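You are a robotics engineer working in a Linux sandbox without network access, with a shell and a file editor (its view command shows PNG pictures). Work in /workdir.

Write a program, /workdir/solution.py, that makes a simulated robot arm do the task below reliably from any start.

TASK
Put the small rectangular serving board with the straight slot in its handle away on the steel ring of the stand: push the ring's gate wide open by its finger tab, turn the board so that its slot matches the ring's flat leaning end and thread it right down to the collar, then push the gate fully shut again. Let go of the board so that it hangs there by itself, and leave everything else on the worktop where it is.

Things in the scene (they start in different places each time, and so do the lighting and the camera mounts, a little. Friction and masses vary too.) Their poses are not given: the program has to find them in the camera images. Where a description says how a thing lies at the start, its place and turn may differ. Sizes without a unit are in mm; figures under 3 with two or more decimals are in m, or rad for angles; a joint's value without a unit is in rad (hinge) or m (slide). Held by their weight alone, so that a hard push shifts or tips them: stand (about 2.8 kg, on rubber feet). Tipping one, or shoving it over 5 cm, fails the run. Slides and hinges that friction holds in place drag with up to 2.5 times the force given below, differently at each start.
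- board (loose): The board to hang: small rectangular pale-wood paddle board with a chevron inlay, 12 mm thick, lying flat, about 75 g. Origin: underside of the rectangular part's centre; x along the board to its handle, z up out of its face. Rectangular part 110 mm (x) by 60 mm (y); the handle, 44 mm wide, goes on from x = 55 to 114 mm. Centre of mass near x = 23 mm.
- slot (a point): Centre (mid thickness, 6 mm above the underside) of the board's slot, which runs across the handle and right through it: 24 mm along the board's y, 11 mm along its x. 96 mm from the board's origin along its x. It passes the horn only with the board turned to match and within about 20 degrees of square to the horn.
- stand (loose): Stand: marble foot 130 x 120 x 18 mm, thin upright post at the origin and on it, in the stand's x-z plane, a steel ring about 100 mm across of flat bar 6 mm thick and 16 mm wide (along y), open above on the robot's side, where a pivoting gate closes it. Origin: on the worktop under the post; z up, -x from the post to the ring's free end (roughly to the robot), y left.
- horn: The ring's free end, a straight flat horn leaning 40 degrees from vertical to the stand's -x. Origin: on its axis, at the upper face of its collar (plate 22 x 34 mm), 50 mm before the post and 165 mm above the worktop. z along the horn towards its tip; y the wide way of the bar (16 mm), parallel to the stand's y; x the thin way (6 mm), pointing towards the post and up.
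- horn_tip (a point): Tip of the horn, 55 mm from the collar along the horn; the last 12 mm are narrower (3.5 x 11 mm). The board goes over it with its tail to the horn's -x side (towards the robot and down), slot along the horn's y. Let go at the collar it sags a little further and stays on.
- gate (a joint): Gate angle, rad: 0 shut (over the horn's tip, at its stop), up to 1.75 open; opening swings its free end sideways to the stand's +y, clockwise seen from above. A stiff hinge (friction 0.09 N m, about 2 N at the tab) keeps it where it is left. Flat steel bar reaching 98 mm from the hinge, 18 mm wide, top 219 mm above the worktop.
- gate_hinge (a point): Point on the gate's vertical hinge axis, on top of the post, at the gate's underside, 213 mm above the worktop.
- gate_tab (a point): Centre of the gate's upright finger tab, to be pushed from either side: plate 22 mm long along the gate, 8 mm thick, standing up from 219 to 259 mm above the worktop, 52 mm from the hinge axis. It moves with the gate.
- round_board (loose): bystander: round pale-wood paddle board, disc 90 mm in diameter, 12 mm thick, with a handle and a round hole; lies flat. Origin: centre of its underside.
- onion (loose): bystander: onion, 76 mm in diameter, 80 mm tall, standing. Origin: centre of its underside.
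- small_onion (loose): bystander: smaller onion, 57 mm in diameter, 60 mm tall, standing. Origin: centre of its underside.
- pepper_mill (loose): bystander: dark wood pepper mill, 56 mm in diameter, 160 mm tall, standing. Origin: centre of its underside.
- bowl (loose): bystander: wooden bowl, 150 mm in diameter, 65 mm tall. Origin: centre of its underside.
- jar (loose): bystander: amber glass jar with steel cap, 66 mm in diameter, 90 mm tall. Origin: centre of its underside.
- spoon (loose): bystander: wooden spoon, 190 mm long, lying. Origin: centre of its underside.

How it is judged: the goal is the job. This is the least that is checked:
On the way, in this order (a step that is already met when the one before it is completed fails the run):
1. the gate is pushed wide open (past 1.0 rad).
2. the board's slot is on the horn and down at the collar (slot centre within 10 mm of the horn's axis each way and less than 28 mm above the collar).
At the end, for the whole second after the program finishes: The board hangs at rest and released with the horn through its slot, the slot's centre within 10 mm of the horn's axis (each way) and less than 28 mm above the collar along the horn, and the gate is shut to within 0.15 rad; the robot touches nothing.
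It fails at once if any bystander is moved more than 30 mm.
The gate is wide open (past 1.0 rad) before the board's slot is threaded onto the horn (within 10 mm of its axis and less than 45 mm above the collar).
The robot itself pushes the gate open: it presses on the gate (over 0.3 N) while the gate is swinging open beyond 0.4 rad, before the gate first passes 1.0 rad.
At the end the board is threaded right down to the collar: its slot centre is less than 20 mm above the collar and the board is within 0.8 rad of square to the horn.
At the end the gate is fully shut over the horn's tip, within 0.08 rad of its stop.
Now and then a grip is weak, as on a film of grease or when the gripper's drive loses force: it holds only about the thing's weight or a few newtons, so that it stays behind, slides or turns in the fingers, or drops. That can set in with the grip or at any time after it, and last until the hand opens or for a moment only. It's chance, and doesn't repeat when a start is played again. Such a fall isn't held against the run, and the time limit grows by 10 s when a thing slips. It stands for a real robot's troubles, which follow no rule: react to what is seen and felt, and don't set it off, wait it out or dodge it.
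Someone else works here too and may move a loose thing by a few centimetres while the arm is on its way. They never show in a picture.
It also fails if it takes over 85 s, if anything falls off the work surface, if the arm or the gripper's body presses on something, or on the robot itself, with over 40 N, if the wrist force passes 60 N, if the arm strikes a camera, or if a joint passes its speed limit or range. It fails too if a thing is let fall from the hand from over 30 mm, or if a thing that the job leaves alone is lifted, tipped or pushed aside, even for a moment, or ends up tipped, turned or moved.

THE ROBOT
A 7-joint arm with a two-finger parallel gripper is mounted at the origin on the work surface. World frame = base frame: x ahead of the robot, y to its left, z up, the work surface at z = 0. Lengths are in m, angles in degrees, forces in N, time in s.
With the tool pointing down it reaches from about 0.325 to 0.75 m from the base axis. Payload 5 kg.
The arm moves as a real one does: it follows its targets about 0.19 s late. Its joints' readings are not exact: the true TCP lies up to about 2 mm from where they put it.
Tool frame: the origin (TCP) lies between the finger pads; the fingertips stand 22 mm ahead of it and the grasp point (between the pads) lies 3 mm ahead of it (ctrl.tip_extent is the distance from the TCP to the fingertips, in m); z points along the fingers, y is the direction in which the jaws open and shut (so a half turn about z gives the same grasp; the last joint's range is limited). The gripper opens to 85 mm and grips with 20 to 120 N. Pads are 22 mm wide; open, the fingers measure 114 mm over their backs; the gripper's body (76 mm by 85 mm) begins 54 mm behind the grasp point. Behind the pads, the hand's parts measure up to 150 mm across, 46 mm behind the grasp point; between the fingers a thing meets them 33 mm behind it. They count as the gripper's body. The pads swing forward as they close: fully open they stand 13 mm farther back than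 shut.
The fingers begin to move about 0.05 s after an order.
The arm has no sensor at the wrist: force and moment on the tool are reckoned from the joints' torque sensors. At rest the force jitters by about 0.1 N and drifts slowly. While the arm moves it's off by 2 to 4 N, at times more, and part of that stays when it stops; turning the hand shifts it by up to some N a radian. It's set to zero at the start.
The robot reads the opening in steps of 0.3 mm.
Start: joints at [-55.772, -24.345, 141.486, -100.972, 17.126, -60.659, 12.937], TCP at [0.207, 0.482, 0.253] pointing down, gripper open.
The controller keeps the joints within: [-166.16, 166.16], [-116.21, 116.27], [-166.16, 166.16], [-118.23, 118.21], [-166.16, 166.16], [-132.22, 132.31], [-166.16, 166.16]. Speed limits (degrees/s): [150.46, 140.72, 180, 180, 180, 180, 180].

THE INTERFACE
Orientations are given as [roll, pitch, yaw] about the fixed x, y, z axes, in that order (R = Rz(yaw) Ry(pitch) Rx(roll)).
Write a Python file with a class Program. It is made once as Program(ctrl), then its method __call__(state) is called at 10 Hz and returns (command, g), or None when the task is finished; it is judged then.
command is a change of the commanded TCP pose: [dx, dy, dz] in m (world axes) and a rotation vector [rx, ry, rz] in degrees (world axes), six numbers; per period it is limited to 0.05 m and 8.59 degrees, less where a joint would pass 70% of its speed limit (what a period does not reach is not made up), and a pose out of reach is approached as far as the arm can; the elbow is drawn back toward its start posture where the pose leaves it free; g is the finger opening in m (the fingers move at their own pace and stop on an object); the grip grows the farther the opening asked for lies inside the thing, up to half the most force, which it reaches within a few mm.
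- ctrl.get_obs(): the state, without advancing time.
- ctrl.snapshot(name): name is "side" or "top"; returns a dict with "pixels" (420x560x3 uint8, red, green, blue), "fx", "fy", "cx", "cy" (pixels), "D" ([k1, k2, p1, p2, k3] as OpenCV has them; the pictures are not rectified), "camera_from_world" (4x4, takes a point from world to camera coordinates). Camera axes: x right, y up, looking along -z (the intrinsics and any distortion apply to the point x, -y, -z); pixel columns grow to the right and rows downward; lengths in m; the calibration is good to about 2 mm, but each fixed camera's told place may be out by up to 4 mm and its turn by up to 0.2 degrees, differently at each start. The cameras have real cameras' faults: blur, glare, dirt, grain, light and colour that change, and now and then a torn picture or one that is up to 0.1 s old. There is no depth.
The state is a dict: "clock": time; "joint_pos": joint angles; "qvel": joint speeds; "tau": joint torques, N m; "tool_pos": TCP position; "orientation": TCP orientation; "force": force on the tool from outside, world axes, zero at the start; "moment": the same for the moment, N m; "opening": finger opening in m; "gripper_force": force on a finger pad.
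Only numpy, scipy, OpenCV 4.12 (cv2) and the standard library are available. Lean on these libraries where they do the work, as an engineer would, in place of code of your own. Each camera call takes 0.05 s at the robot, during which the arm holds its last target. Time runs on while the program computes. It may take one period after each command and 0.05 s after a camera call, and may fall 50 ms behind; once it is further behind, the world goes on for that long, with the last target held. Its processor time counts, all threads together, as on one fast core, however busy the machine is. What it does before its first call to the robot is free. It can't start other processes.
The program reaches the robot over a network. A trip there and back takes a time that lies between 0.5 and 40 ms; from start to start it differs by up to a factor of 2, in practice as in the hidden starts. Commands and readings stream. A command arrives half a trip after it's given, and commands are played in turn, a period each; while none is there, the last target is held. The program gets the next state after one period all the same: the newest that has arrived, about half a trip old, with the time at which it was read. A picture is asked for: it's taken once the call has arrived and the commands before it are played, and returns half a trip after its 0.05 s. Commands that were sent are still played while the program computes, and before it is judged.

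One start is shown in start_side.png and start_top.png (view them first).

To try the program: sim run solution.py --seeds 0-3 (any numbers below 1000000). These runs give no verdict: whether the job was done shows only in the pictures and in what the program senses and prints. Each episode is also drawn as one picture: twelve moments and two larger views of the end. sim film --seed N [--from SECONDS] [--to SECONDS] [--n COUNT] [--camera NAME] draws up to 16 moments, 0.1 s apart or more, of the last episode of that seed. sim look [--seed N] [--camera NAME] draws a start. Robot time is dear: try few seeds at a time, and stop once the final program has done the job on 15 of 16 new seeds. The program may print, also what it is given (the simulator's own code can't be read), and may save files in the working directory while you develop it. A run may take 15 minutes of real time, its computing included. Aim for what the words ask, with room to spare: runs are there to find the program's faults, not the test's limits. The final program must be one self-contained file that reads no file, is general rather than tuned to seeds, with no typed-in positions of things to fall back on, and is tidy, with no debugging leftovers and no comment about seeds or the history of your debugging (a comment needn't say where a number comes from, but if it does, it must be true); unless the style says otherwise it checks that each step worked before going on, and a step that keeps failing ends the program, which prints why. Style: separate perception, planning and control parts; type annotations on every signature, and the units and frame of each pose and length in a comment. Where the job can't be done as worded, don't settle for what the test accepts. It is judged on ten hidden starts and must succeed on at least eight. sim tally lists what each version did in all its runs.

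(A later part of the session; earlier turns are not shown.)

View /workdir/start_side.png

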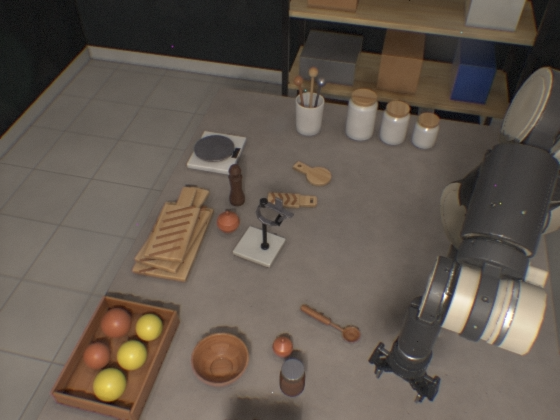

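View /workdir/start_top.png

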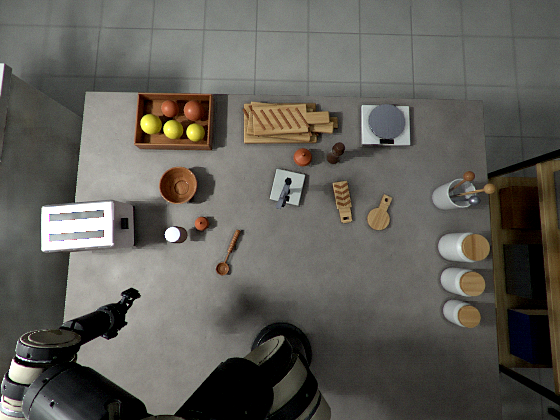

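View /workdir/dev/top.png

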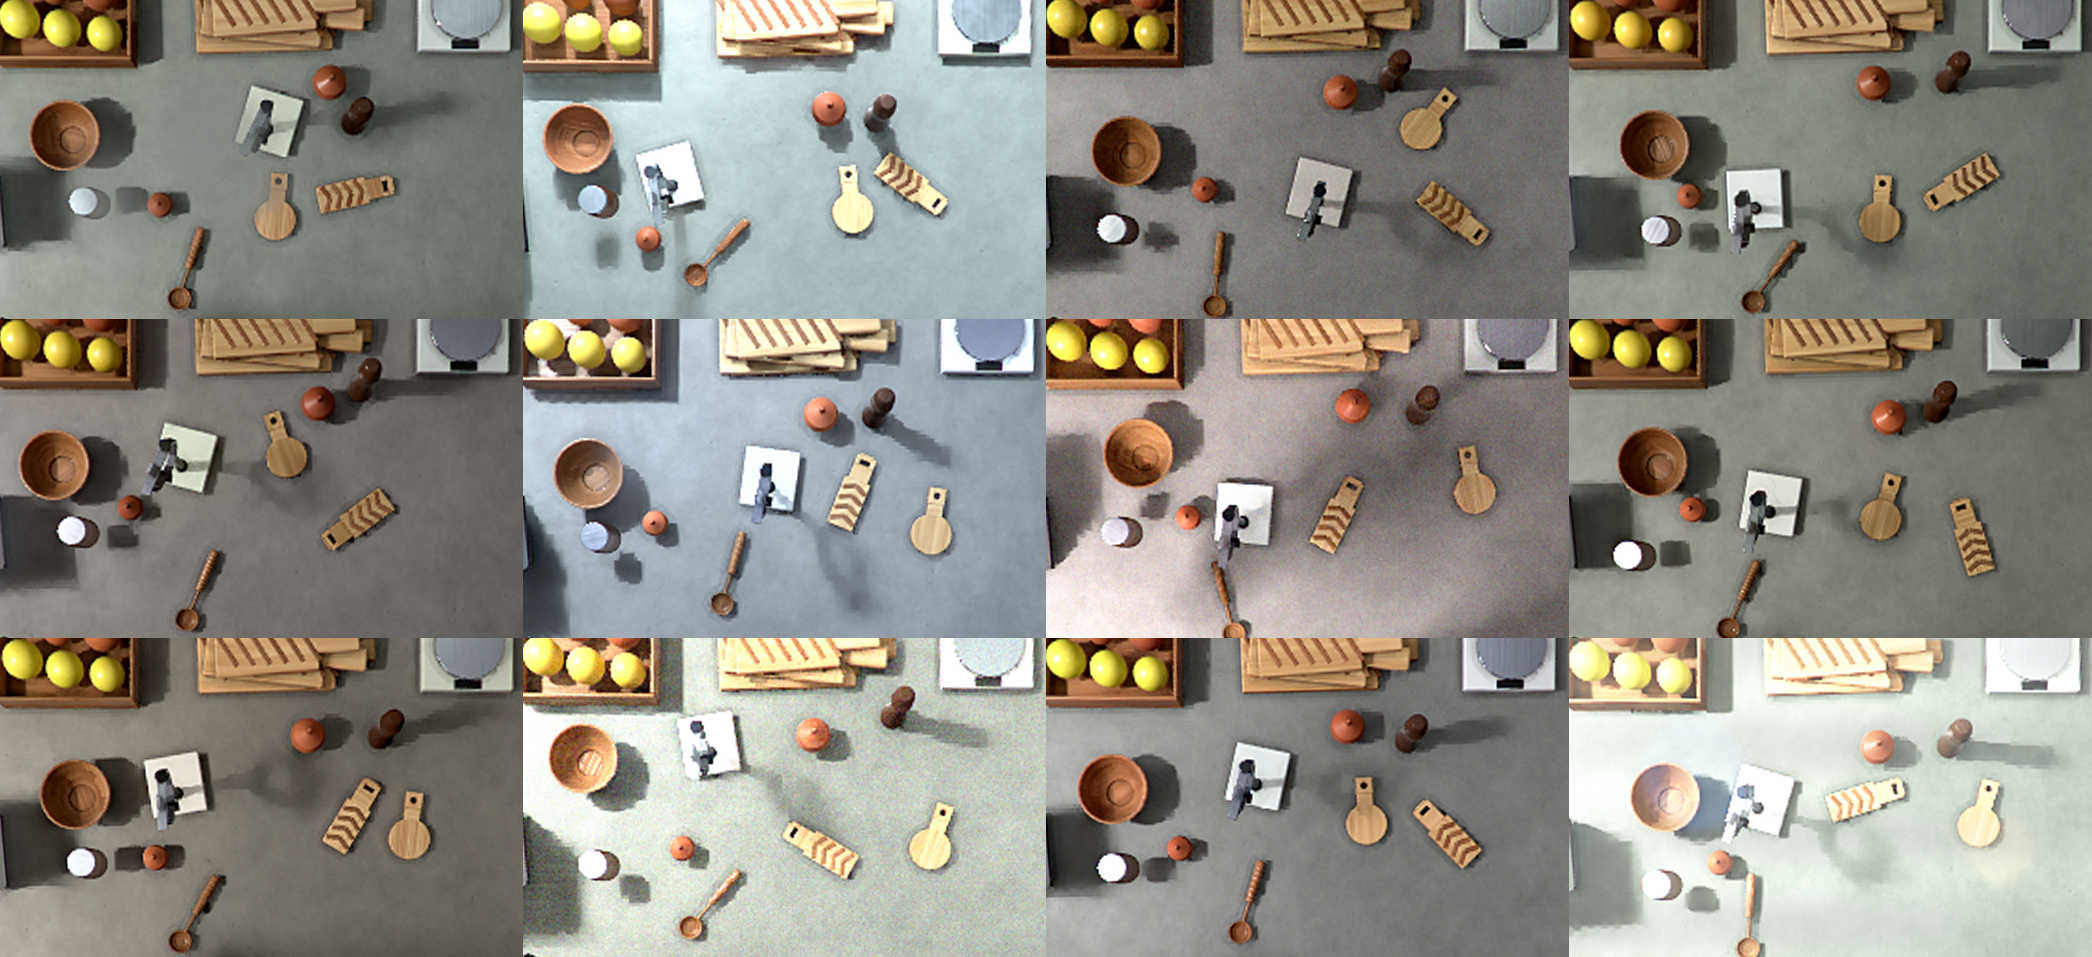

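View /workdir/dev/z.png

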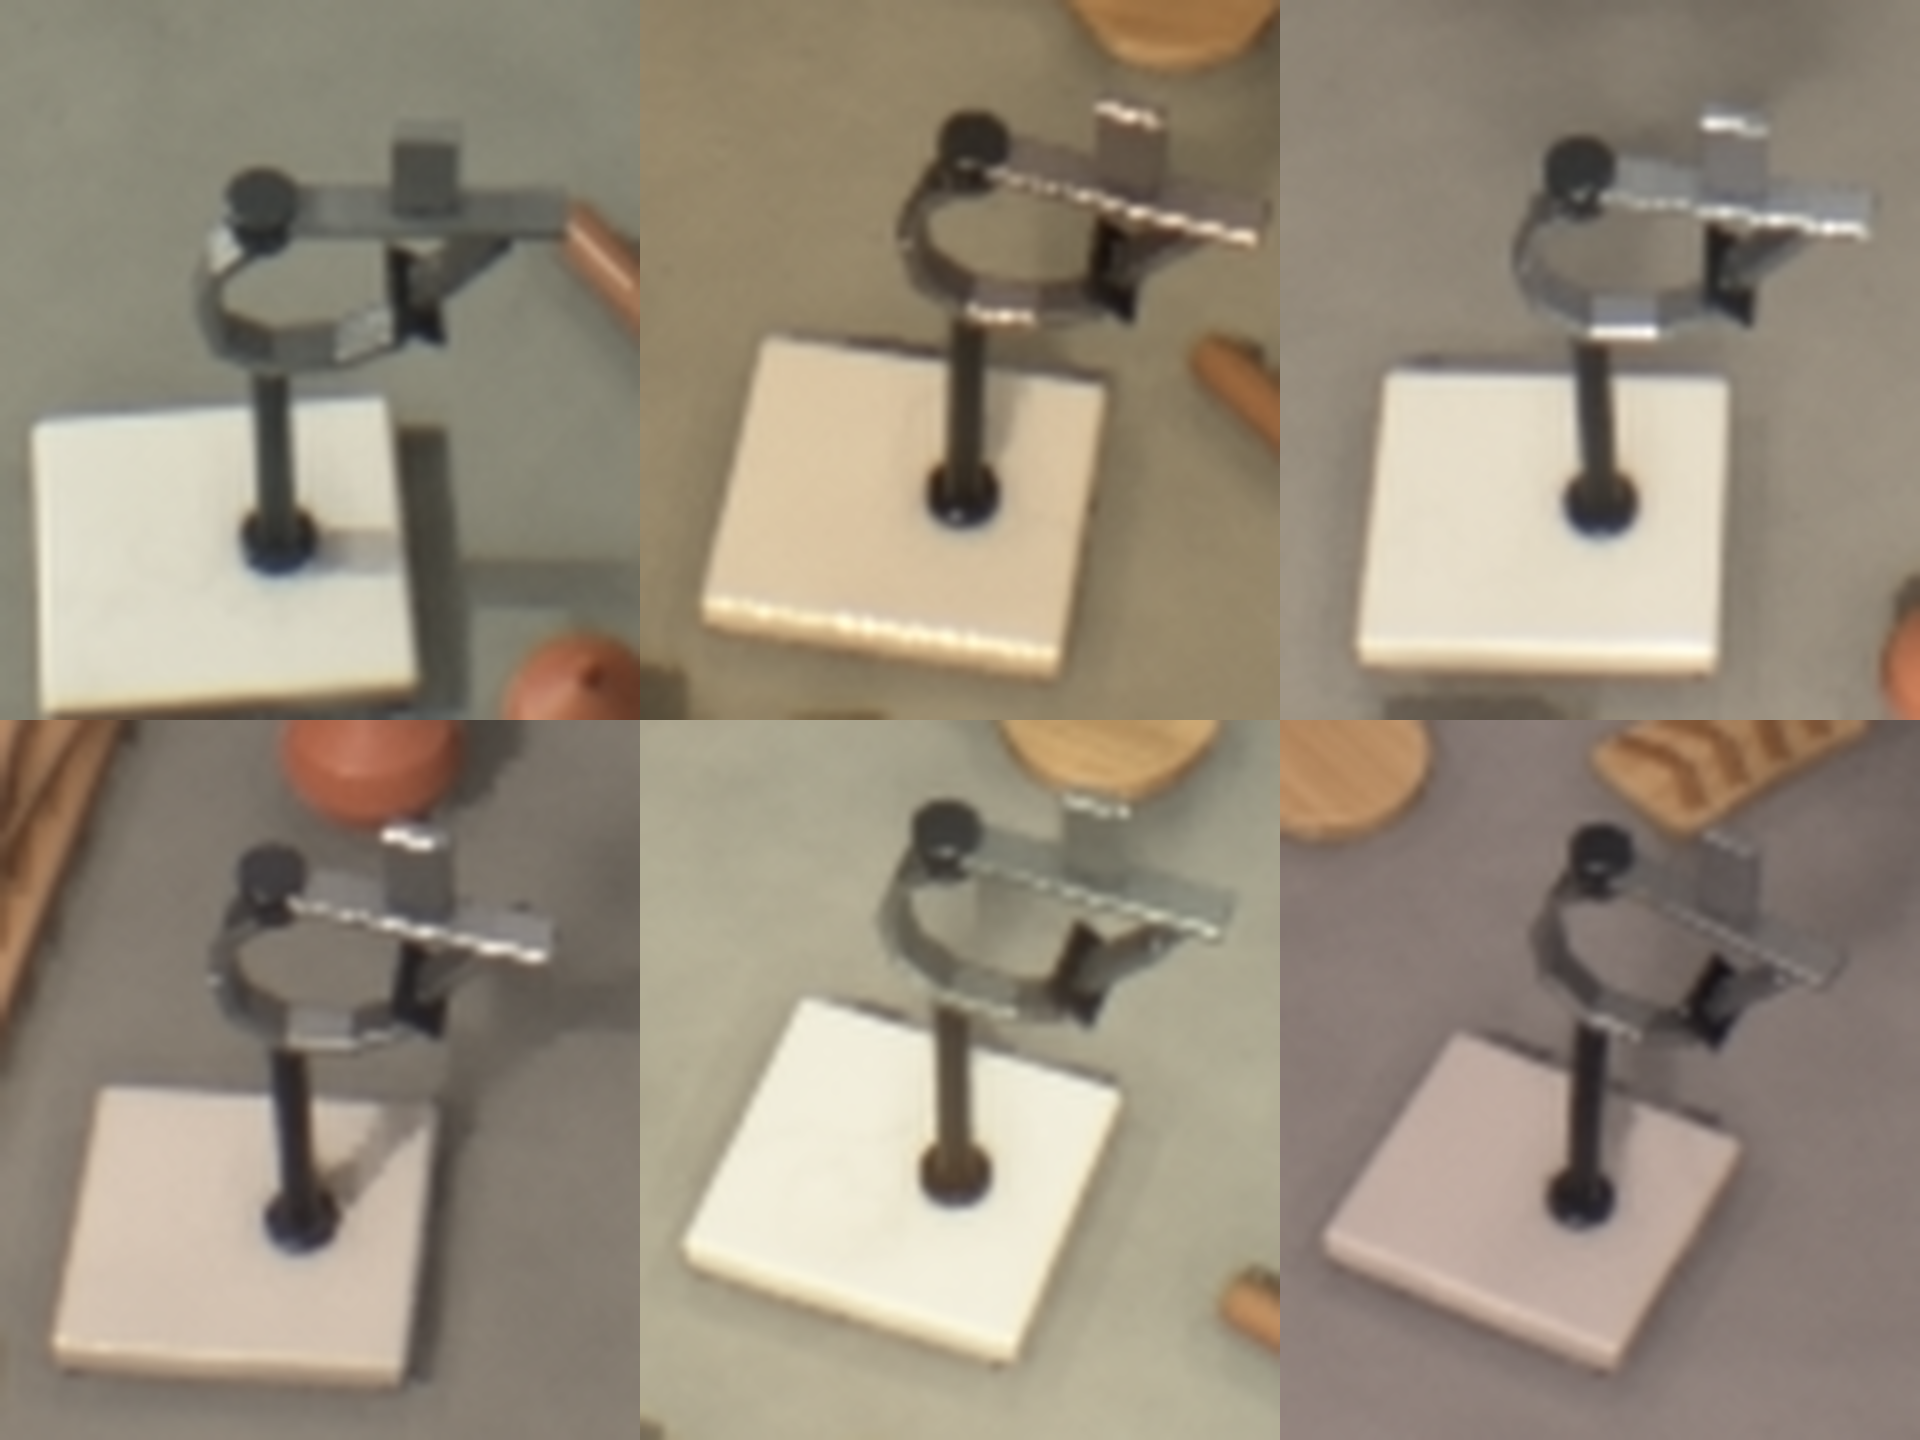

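```bash
cd /workdir/dev; cat > c1.py <<'E'
from v2 import *
import time
RES=0.004
X0,X1,Y0,Y1=0.25,0.9,-0.55,0.55
def rectf(d,n,z): return rect(d,n,z,X0,X1,Y0,Y1,RES).astype('f4')
def tmpl(shapes,yaw,R):
    S=4;im=np.zeros(((2*R+1)*S,)*2,'f4')
    c,s=np.cos(yaw),np.sin(yaw)
    for poly,v in shapes:
        p=np.array(poly)/1000@np.array([[c,s],[-s,c]])
        q=(R-p[:,::-1]/RES+.5)*S-.5
        cv2.fillPoly(im,[np.round(q*16).astype('i4')],v,shift=4)
    return cv2.resize(im,(2*R+1,)*2,interpolation=cv2.INTER_AREA)
def box(a,b,w): return [(a,-w),(b,-w),(b,w),(a,w)]
def search(F,shapes,yaws,R):
    best=[]
    for y in yaws:
        m=cv2.matchTemplate(F,tmpl(shapes,y,R),cv2.TM_CCOEFF_NORMED)
        _,v,_,l=cv2.minMaxLoc(m); best.append((v,X1-(l[1]+R)*RES,Y1-(l[0]+R)*RES,np.degrees(y)))
    return np.round(max(best),3)
out=[]
for i in range(12):
    d=load(i); row=[]
    for n in('top','side'):
        im=rectf(d,n,.012); L=np.log(im+10); w=L[...,2]-L[...,0]; w-=np.median(w); row.append(w)
        print(i,n,search(np.clip(w,0,.3),[(box(-85,25,30),1),(box(25,84,22),1),(box(60.5,71.5,12),0)],np.radians(np.arange(0,360,5)),26),end=' ')
        im=rectf(d,n,.018); L=np.log(im+10).min(2); 
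        print(search(L,[(box(-65,65,60),1),(box(-35,-15,10),-1)],np.radians(np.arange(-40,41,4)),24))
    out.append(np.hstack(row))
cv2.imwrite('z.png',np.vstack([np.hstack(out[j*3:j*3+3]) for j in range(4)])*250+50)
E
python3 c1.py 2>&1 | grep -v WARN
```

View /workdir/dev/z.png

```text
0 top [ 9.59e-01  5.28e-01 -1.82e-01  2.80e+02] [0.431 0.516 0.386 4.   ]
0 side [ 9.42e-01  5.20e-01 -1.74e-01  2.80e+02] [ 5.89e-01  6.76e-01  1.40e-02 -1.60e+01]
1 top [  0.887   0.54   -0.258 235.   ] [  0.408   0.776  -0.134 -32.   ]
1 side [  0.839   0.544  -0.262 235.   ] [ 0.754  0.568  0.27  16.   ]
2 top [  0.938   0.476  -0.298 230.   ] [ 4.47e-01  5.52e-01 -6.00e-03 -1.60e+01]
2 side [  0.903   0.48   -0.286 230.   ] [ 5.60e-01  5.32e-01  6.00e-03 -1.20e+01]
3 top [  0.956   0.544  -0.258 120.   ] [ 0.505  0.492  0.394 24.   ]
3 side [  0.918   0.544  -0.254 120.   ] [0.707 0.516 0.194 4.   ]
4 top [  0.954   0.504  -0.182 125.   ] [ 0.431  0.484  0.406 -4.   ]
4 side [  0.928   0.504  -0.178 125.   ] [  0.645   0.644   0.198 -12.   ]
5 top [ 9.66e-01  5.72e-01 -1.26e-01  3.40e+02] [0.428 0.7   0.35  4.   ]
5 side [ 8.13e-01  5.20e-01 -2.94e-01  3.55e+02] [ 0.614  0.604  0.062 -4.   ]
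6 top [ 9.37e-01  5.24e-01 -4.20e-02  3.35e+02] [ 0.41   0.768  0.198 40.   ]
6 side [ 8.75e-01  5.24e-01 -4.20e-02  1.60e+02] [ 0.655  0.528  0.17  -4.   ]
7 top [ 0.943  0.472 -0.282 15.   ] [  0.401   0.72    0.098 -12.   ]
7 side [ 0.89   0.472 -0.274 20.   ] [ 0.67   0.548  0.162 -8.   ]
8 top [ 8.43e-01  5.60e-01 -1.74e-01  3.30e+02] [ 0.423  0.74   0.394 32.   ]
8 side [ 8.07e-01  5.60e-01 -1.74e-01  3.30e+02] [ 0.748  0.628  0.214 12.   ]
9 top [ 9.16e-01  4.88e-01 -5.40e-02  6.00e+01] [ 0.449  0.724  0.29  36.   ]
9 side [ 9.38e-01  4.84e-01 -3.80e-02  6.00e+01] [ 0.682  0.712  0.202 12.   ]
10 top [ 0.959  0.524 -0.278 45.   ] [ 0.408  0.74   0.398 40.   ]
10 side [ 0.897  0.52  -0.266 45.   ] [  0.694   0.644   0.146 -12.   ]
11 top [ 7.35e-01  5.64e-01 -3.06e-01  3.45e+02] [  0.533   0.78   -0.178 -40.   ]
11 side [ 7.92e-01  5.84e-01 -3.06e-01  3.45e+02] [  0.748   0.604   0.182 -16.   ]
```

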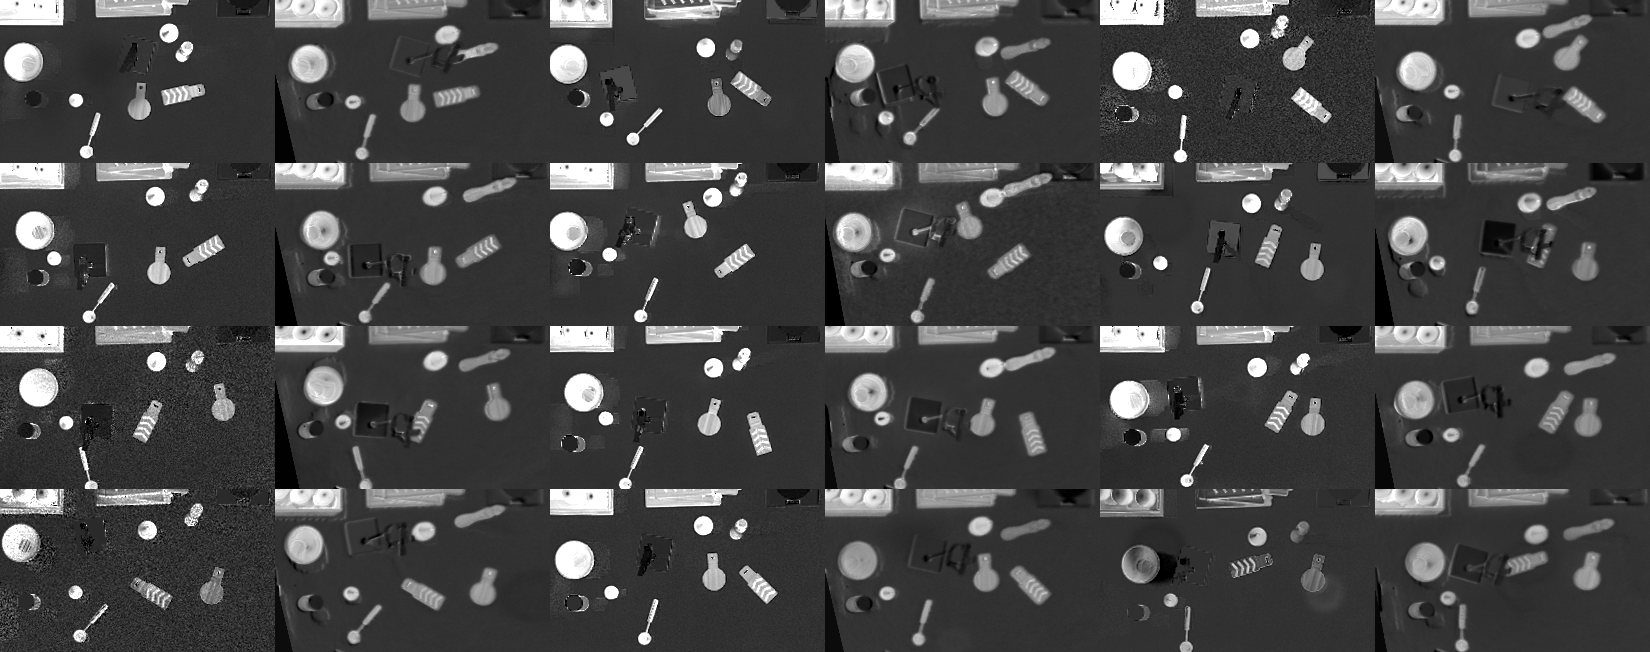

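```bash
cd /workdir/dev; cat > fit.py <<'E'
from v2 import *
from scipy.spatial.transform import Rotation as Rot
def pose(p=(0,0,0),rv=(0,0,0)):
    T=np.eye(4);T[:3,:3]=Rot.from_rotvec(rv).as_matrix();T[:3,3]=p;return T
def ap(T,P): return P@T[:3,:3].T+T[:3,3]
class View:
    def __init__(s,shots,blur):
        s.im=np.median([x['pixels'] for x in shots],0).astype('f4'); s.s=shots[0]; s.blur=blur
        s.T=s.s['camera_from_world']; s.eye=np.linalg.inv(s.T)[:3,3]
    def project(s,P):
        c=s.s;p=ap(s.T,P);x=-p[...,0]/p[...,2];y=p[...,1]/p[...,2];k1,k2,p1,p2,k3=c['D'];r=x*x+y*y;f=1+r*(k1+r*(k2+r*k3))
        return np.stack([c['fx']*(x*f+2*p1*x*y+p2*(r+2*x*x))+c['cx'],c['fy']*(y*f+p1*(r+2*y*y)+2*p2*x*y)+c['cy']],-1)
class Mesh:
    def __init__(s): s.V=np.zeros((0,3));s.F=[];s.names=['bg']
    def face(s,P,name):
        if name not in s.names:s.names.append(name)
        s.F.append((len(s.V),len(s.V)+len(P),s.names.index(name)));s.V=np.vstack([s.V,P])
    def prism(s,o,z0,z1,name,T=np.eye(4),rnd=False):
        o=np.array(o,float);lo=ap(T,np.c_[o,np.full(len(o),z0)]/1000);hi=ap(T,np.c_[o,np.full(len(o),z1)]/1000)
        for i in range(len(o)):
            s.face([lo[i-1],lo[i],hi[i],hi[i-1]],name+'s'+('' if rnd else str(i)))
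        s.face(lo[::-1],name+'b');s.face(hi,name+'t')
def box(a,b,w): return [(a,-w),(b,-w),(b,w),(a,w)]
def disc(r): return [(r*np.cos(a),r*np.sin(a)) for a in np.arange(12)*np.pi/6]
S=6
def cover(v,m,T,roi):
    x0,y0,w,h=roi;uv=(v.project(ap(T,m.V))-(x0,y0)+.5)*S-.5
    q=np.round(uv*16).astype('i4');lab=np.zeros((h*S,w*S),'u1')
    for a,b,l in m.F:
        p=q[a:b]
        if cv2.contourArea(p,True)<0: cv2.fillPoly(lab,[p],l,shift=4)
    n=len(m.names);idx=((np.arange(h*S)//S*w)[:,None]+np.arange(w*S)//S)*n+lab
    return np.bincount(idx.ravel(),minlength=w*h*n).reshape(h,w,n).astype('f4')/S**2
def blur(a,s): return cv2.GaussianBlur(a,(0,0),s)
class Patch:
    def __init__(s,v,m,T):
        s.v=v;uv=v.project(ap(T,m.V));lo=np.floor(uv.min(0)-7).astype(int);hi=np.ceil(uv.max(0)+7).astype(int)
        s.roi=(*lo,*(hi-lo));s.im=v.im[lo[1]:hi[1],lo[0]:hi[0]]
    def paint(s,m,T):
        C=cover(s.v,m,T,s.roi);fg=(C[...,0]<.9).astype('u1');k=cv2.getStructuringElement(cv2.MORPH_ELLIPSE,(3,3))
        out=1-cv2.dilate(fg,k).astype('f4')
        s.bg=(blur(s.im*out[...,None],1.5)+1e-3*blur(s.im*out[...,None],6))/(blur(out,1.5)+1e-3*blur(out,6)+1e-12)[...,None]
        near=cv2.dilate(fg,k,iterations=2)>0
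        B=blur(C,s.v.blur);A=B[near][:,1:];y=(s.im-B[...,:1]*s.bg)[near];w=np.ones(len(y),'f4');mu=s.im[fg>0].mean(0)
        for _ in range(3):
            Aw=A*w[:,None];s.col=np.linalg.solve(Aw.T@A+.02*np.eye(A.shape[1]),Aw.T@y+.02*mu).clip(0,270).astype('f4')
            r=np.linalg.norm(y-A@s.col,axis=1);sc=max(3*np.median(r),10);w=1/(1+(r/sc)**2)
        s.near=near;s.w=(np.sqrt(w)/sc*3)[:,None];s.sc=sc
        return s.res(m,T)
    def draw(s,m,T):
        C=blur(cover(s.v,m,T,s.roi)@np.block([[np.zeros(3),1],[s.col,np.zeros((len(s.col),1))]]).astype('f4'),s.v.blur)
        return C[...,:3]+C[...,3:]*s.bg
    def res(s,m,T): return ((s.draw(m,T)-s.im)[s.near]*s.w).ravel()
def gn(P,f,x,step,it=6):
    x=np.array(x,float)
    for _ in range(it):
        r=P.paint(*f(x));J=np.stack([(P.res(*f(x+d))-P.res(*f(x-d)))/2 for d in np.diag(step)],1)
        dx=-np.linalg.solve(J.T@J+1e-3*np.eye(len(x)),J.T@r);x+=np.clip(dx*1.3,-4,4)*step
    return x
HORN=pose((-.05,0,.165),(0,-np.radians(40),0))
def stand(p,g=0):
    m=Mesh()
    m.prism(box(p['fx']-p['fl'],p['fx']+p['fl'],p['fw']),2,18,'foot')
    m.prism(disc(p['flr']),18,p['flz'],'fl',rnd=True)
    m.prism(disc(p['pr']),p['flz'],p['pz'],'post',rnd=True)
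    if 'ring' in p:
      R=np.array(p['ring'])
      for i in np.argsort(R[1:,1]+R[:-1,1]):
        a,b=R[i],R[i+1];d=b-a
        m.prism(box(-3,3,8),-1,np.linalg.norm(d)+1,'ring%d'%i,pose((a[0]/1e3,0,a[1]/1e3),(0,np.arctan2(*d),0)))
    m.prism(box(-p['cx'],p['cx'],p['cy']),-p['ct'],0,'col',HORN,rnd=True)
    m.prism(box(-3,3,8),0,43,'horn',HORN);m.prism(box(-1.75,1.75,5.5),43,55,'horn',HORN)
    m.prism(disc(p['br']),p['bz'],213,'boss',rnd=True)
    G=pose(rv=(0,0,-g))
    m.prism(box(-98,0,9),213,219,'gate',G)
    m.prism(disc(p['cr']),p['cz0'],p['cz'],'cap',rnd=True)
    m.prism(box(-63,-41,4),219,259,'tab',G)
    return m
P0=dict(fx=22,fl=65,fw=60,flr=13,flz=24,pr=6,pz=120,cx=11,cy=17,ct=4,br=9,bz=200,cr=11,cz0=219,cz=224)
INIT=[(.676,.014,-16),(.568,.27,16),(.532,.006,-12),(.516,.194,4),(.644,.198,-12),(.604,.062,-4),(.528,.17,-4),(.548,.162,-8),(.628,.214,12),(.712,.202,12),(.644,.146,-12),(.604,.182,-16)]
def views(i):
    d=load(i);return View(d['top'],.5),View(d['side'],.8)
def T3(x): return pose((x[0],x[1],0),(0,0,x[2]))
if __name__=='__main__':
    m=stand(P0);tiles=[];X=[];bp=[]
    for i in range(12):
        t,s=views(i);x,y,a=INIT[i];a=np.radians(a);x=[x-.022*np.cos(a),y-.022*np.sin(a),a];row=[];xs=[]
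        for v in(s,t):
            P=Patch(v,m,T3(x));x=gn(P,lambda x:(m,T3(x)),x,np.array([.001,.001,.01]),12);xs.append(x)
            row+=[cv2.resize(z,(200,240),interpolation=cv2.INTER_CUBIC) for z in(P.im,P.draw(m,T3(x)))]
        print(i,np.round(xs[0]*[1e3,1e3,57.3],1),np.round((xs[1]-xs[0])*[1e3,1e3,57.3],1));X.append(xs);tiles.append(np.hstack(row))
        U,W=np.meshgrid(np.arange(-110,70,.25),np.arange(270,90,-.25))
        uv=s.project(ap(T3(xs[0]),np.stack([U,0*U,W],-1)/1e3)).astype('f4');b=cv2.remap(s.im,uv[...,0],uv[...,1],cv2.INTER_CUBIC);bp.append(b/np.median(b,(0,1))*150)
    np.save('X.npy',X)
    cv2.imwrite('z.png',np.vstack([np.hstack(tiles[j*2:j*2+2]) for j in range(6)])[...,::-1])
    b=np.mean(bp,0).astype('f4');b[::80,::4]=255;b[::4,40::80]=255
    cv2.imwrite('side.png',b[...,::-1])
E
time python3 fit.py 2>&1 | grep -v WARN
```

View /workdir/dev/z.png

View /workdir/dev/side.png

```text
0 [654.8  22.1 -16.3] [ 7.  -6.3 -0.6]
1 [545.4 266.2  15.2] [-4.1  4.2 -0.3]
2 [508.6  12.3 -13.8] [-1.9 -6.5  0.1]
3 [490.5 191.7   3. ] [ 1.3 -0.6 -0.8]
4 [621.6 204.7 -14.1] [ 4.5 -2.7 -1. ]
5 [580.1  66.7  -6.6] [-1.2 -5.3 -1.2]
6 [504.9 172.4  -3.6] [-2.1 -4.9 -1.5]
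7 [523.7 165.6  -8.2] [ 0.5 -5.1 -1.1]
8 [604.6 209.9  10.6] [ 0.9  1.3 -1.2]
9 [689.2 199.6  10.1] [ 4.1 -8.1 -5.6]
10 [621.1 150.1 -11.8] [  3.5 -10.3  -0.9]
11 [582.4 188.4 -15.1] [-5.7 -2.7 -2.7]

real	0m9.955s
user	0m31.596s
sys	0m0.564s
```

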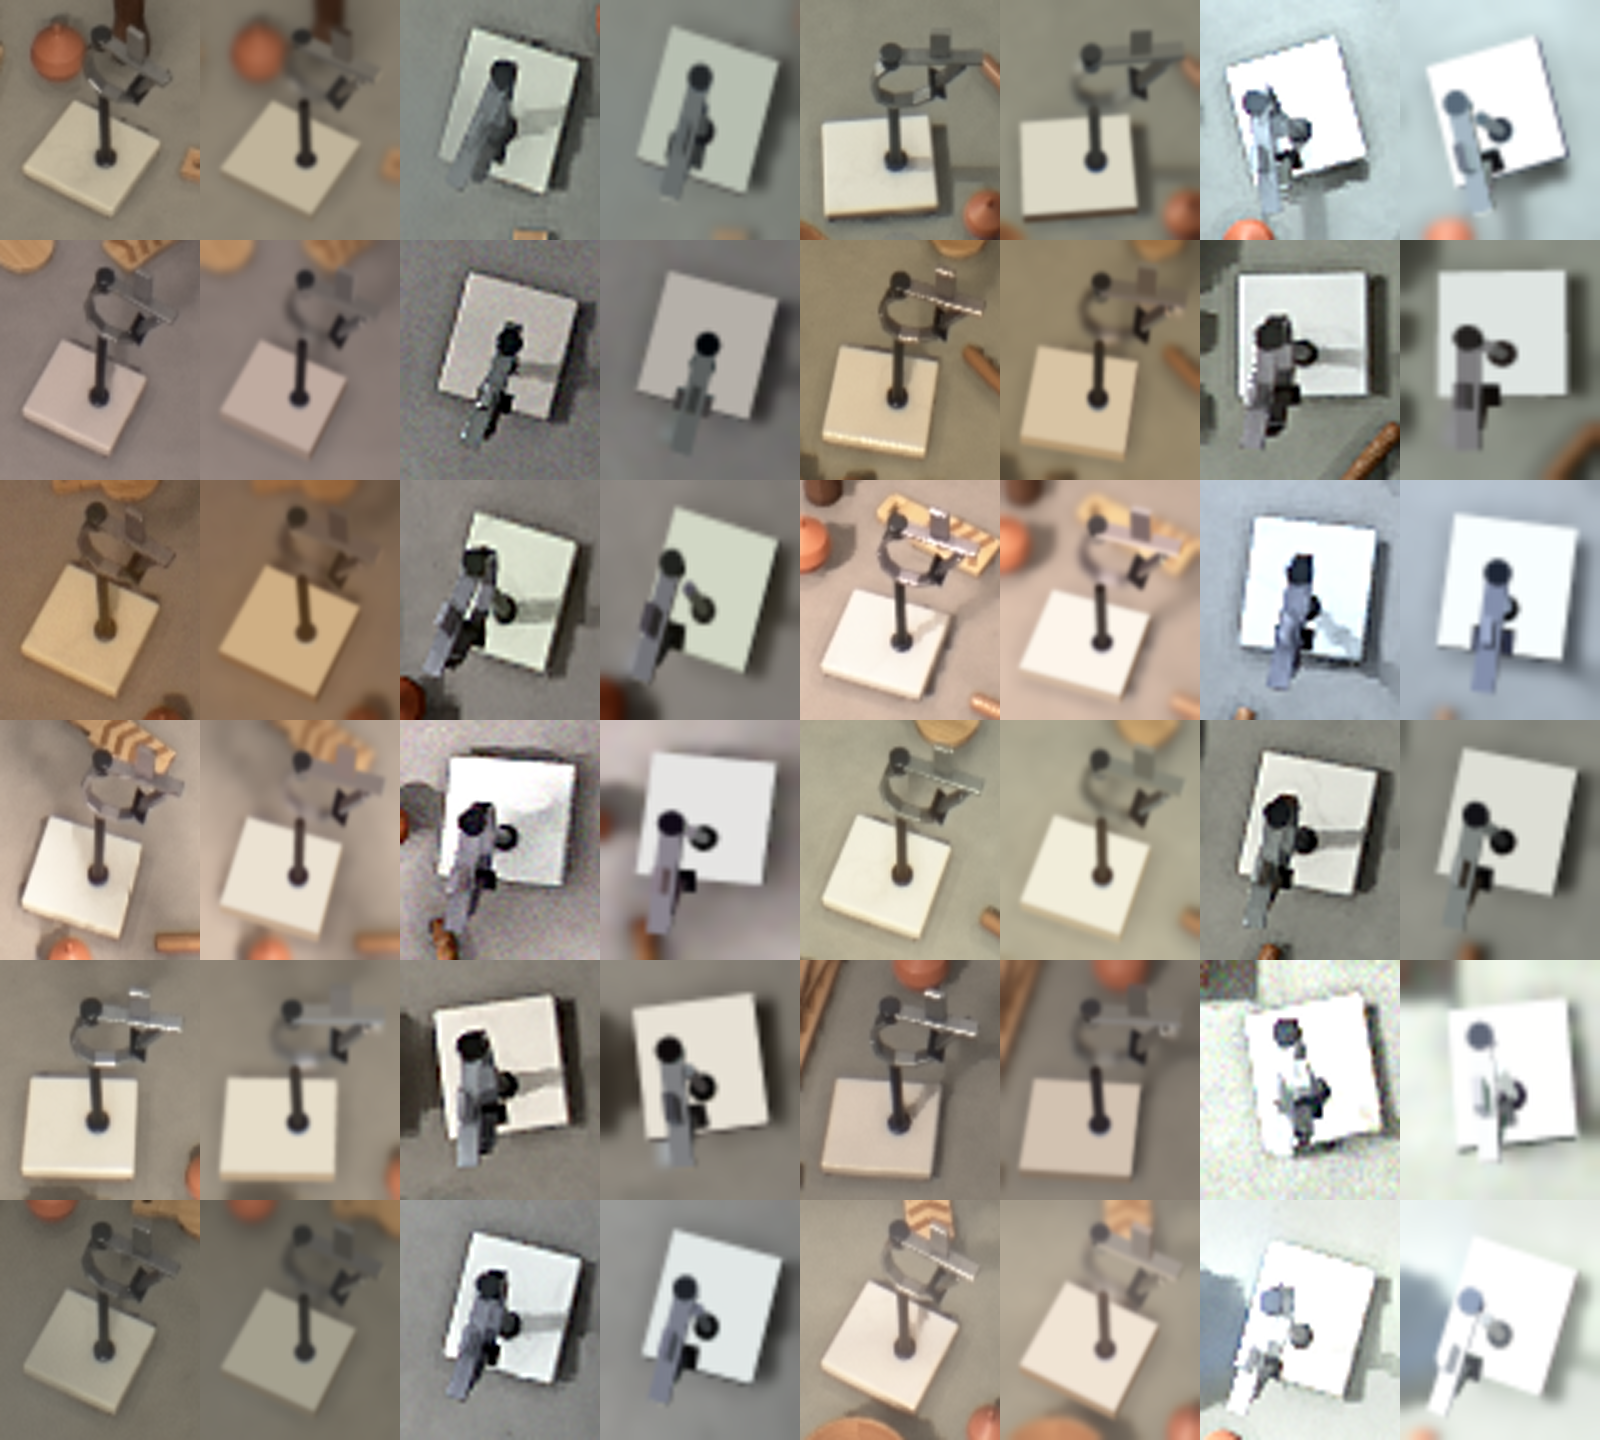

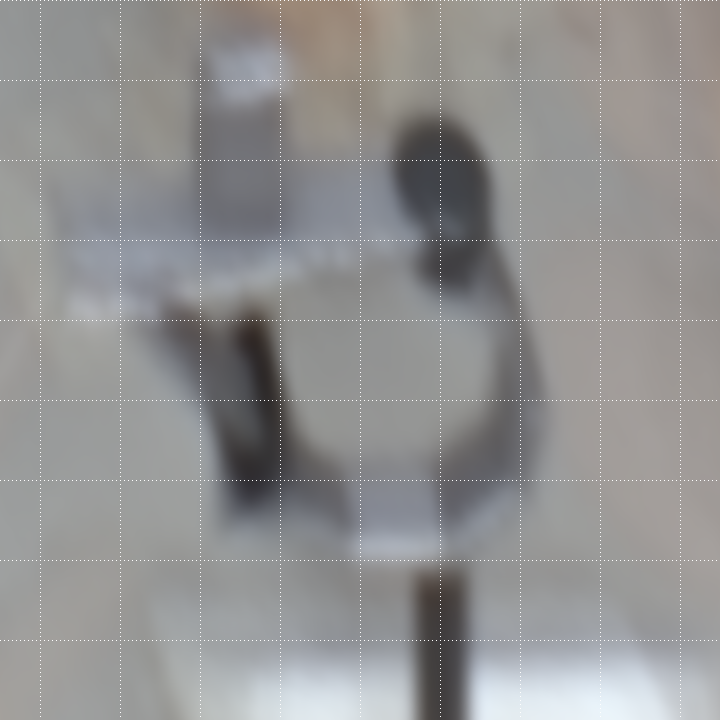

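```bash
cd /workdir/dev; export OMP_NUM_THREADS=1 OPENBLAS_NUM_THREADS=1; cat > cal.py <<'E'
from fit import *
import multiprocessing as mp
cv2.setNumThreads(1)
p=dict(P0);p.update(pz=138,cz=226,br=8)
R=[(-38,151),(-21,141),(0,141),(17,154),(22,175),(15,196),(2,207)]
for i,(a,b) in enumerate(R):p['x%d'%i]=a;p['z%d'%i]=b
keys=[k for k in p if k not in('pz',)]
def mk(p): return stand({**p,'ring':[(-48,162.5)]+[(p['x%d'%i],p['z%d'%i]) for i in range(7)]})
X=np.load('X.npy');X[9,1,2]=X[9,0,2]
V=[views(i)[::-1] for i in range(12)]
st=np.array([.001,.001,.01])
def job(a):
    i,j,p,x=a;m=mk(p);P=Patch(V[i][j],m,T3(x));x=gn(P,lambda x:(m,T3(x)),x,st,3)
    r=P.paint(m,T3(x));J=np.stack([(P.res(m,T3(x+d))-P.res(m,T3(x-d)))/2 for d in np.diag(st)],1)
    K=np.stack([(P.res(mk({**p,k:p[k]+1}),T3(x))-P.res(mk({**p,k:p[k]-1}),T3(x)))/2 for k in keys],1)
    K=K-J@np.linalg.lstsq(J,K,rcond=None)[0]
    return x,K.T@K,K.T@r,np.hstack([cv2.resize(z,(200,240),interpolation=cv2.INTER_CUBIC) for z in(P.im,P.draw(m,T3(x)))])
with mp.Pool(4) as pool:
  for it in range(10):
    o=pool.map(job,[(i,j,p,X[i,j]) for i in range(12) for j in range(2)])
    X=np.array([a[0] for a in o]).reshape(12,2,3)
    d=-np.linalg.solve(sum(a[1] for a in o)+30*np.eye(len(keys)),sum(a[2] for a in o))
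    for k,e in zip(keys,d):p[k]+=float(np.clip(1.4*e,-2,2))
    if it>6:print({k:round(v,1) for k,v in p.items()})
print(np.round((X[:,1]-X[:,0])*[1e3,1e3,57.3],1));np.save('X2.npy',X)
cv2.imwrite('z.png',np.vstack([np.hstack([a[3] for a in o[j*4:j*4+4]]) for j in range(6)])[...,::-1])
E
time python3 cal.py 2>&1 | grep -v WARN
cat > calb.py <<'E'
from fit import *
B=[(.528,-.182,280),(.54,-.258,235),(.476,-.298,230),(.544,-.258,120),(.504,-.182,125),(.572,-.126,340),(.524,-.042,335),(.472,-.282,15),(.56,-.174,330),(.488,-.054,60),(.524,-.278,45)]
m=Mesh();m.prism([(-55,-30),(55,-30),(55,-22),(114,-22),(114,22),(55,22),(55,30),(-55,30)],0,12,'b')
m.face(np.c_[box(90.5,101.5,12),[12]*4]/1e3,'slot')
for c in(-38,-13,12,37):
  m.face(np.c_[[(c-12,-28),(c-3,-28),(c+12,0),(c-3,28),(c-12,28),(c+3,0)],[12]*6]/1e3,'chev')
acc=[[],[]]
for i,(x,y,a) in enumerate(B):
  a=np.radians(a);x=[x+.03*np.cos(a)*1-.06*np.cos(a)*0,y+.03*np.sin(a),a];x[0]-=.06*np.cos(a);x[1]-=.06*np.sin(a)
  for j,v in enumerate(views(i)):
    P=Patch(v,m,T3(x));x=gn(P,lambda x:(m,T3(x)),x,np.array([.001,.001,.01]),15);print(i,np.round(x*[1e3,1e3,57.3],1))
    U,W=np.meshgrid(np.arange(-70,130,.2),np.arange(40,-40,-.2))
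    uv=v.project(ap(T3(x),np.stack([U,W,0*U+12],-1)/1e3)).astype('f4');b=cv2.remap(v.im,uv[...,0],uv[...,1],cv2.INTER_CUBIC);acc[j].append(b/np.median(b,(0,1))*[190,150,110])
b=np.vstack([np.mean(a,0) for a in acc]).astype('f4');b[::50,::4]=255;b[::4,::50]=255
cv2.imwrite('side.png',b[...,::-1])
E
python3 calb.py 2>&1 | grep -v WARN | paste - -
```

View /workdir/dev/z.png

View /workdir/dev/side.png

```text
{'fx': 19.6, 'fl': 64.0, 'fw': 58.7, 'flr': 14.4, 'flz': 25.2, 'pr': 6.2, 'pz': 138, 'cx': 9.7, 'cy': 15.9, 'ct': 4.5, 'br': 8.3, 'bz': 205.7, 'cr': 10.9, 'cz0': 214.7, 'cz': 225.8, 'x0': -40.7, 'z0': 147.7, 'x1': -25.9, 'z1': 141.0, 'x2': 1.9, 'z2': 141.0, 'x3': 18.1, 'z3': 154.6, 'x4': 20.4, 'z4': 173.9, 'x5': 13.9, 'z5': 195.8, 'x6': 2.5, 'z6': 207.7}
{'fx': 19.6, 'fl': 64.0, 'fw': 58.5, 'flr': 14.4, 'flz': 25.0, 'pr': 6.2, 'pz': 138, 'cx': 9.7, 'cy': 15.9, 'ct': 4.4, 'br': 8.4, 'bz': 205.6, 'cr': 11.0, 'cz0': 214.7, 'cz': 225.5, 'x0': -41.1, 'z0': 147.7, 'x1': -25.9, 'z1': 140.8, 'x2': 1.8, 'z2': 140.8, 'x3': 18.1, 'z3': 154.0, 'x4': 20.4, 'z4': 173.6, 'x5': 13.9, 'z5': 195.5, 'x6': 2.7, 'z6': 207.9}
{'fx': 19.5, 'fl': 64.0, 'fw': 58.3, 'flr': 14.4, 'flz': 24.5, 'pr': 6.2, 'pz': 138, 'cx': 9.7, 'cy': 15.9, 'ct': 4.4, 'br': 8.4, 'bz': 205.4, 'cr': 11.0, 'cz0': 214.6, 'cz': 225.2, 'x0': -41.5, 'z0': 147.7, 'x1': -25.9, 'z1': 140.4, 'x2': 1.9, 'z2': 140.3, 'x3': 18.2, 'z3': 153.9, 'x4': 20.5, 'z4': 173.3, 'x5': 13.8, 'z5': 195.5, 'x6': 2.7, 'z6': 207.8}
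[[  8.1  -4.6   0.1]
 [ -4.3   3.5  -0.3]
 [ -0.6  -4.5   0.4]
 [  0.9   0.8  -0.1]
 [  3.2   0.3  -0.7]
 [ -0.5  -4.   -0.5]
 [ -2.1  -2.8  -0.6]
 [  0.7  -4.1  -0.4]
 [  2.    2.7  -0.3]
 [  5.7 -10.9  -0.1]
 [  3.9  -8.7  -0.9]
 [ -7.3   0.3  -2.6]]
0 [ 521.1 -154.   282.8]	0 [ 514.6 -150.7  282.7]
1 [ 560.1 -232.1  233.7]	1 [ 563.3 -239.4  233.6]
2 [ 495.4 -275.2  230.7]	2 [ 496.8 -270.4  230.6]
3 [ 561.6 -285.7  120.7]	3 [ 561.1 -288.5  120.1]
4 [ 524.7 -206.9  126.2]	4 [ 523.5 -208.   126.6]
5 [ 545.2 -114.6  338.2]	5 [ 541.8 -119.2  332. ]
6 [497.1 -29.3 333.6]	6 [497.3 -29.2 335.2]
7 [ 445.1 -290.7   18. ]	7 [ 444.2 -287.6   19. ]
8 [ 537.7 -161.4  329.2]	8 [ 535.6 -164.6  329.7]
9 [473.3 -76.7  59.5]	9 [470.  -67.5  60. ]
10 [ 502.  -298.7   44.7]	10 [ 500.  -290.7   45.2]

real	0m29.955s
user	1m43.262s
sys	0m3.075s
```

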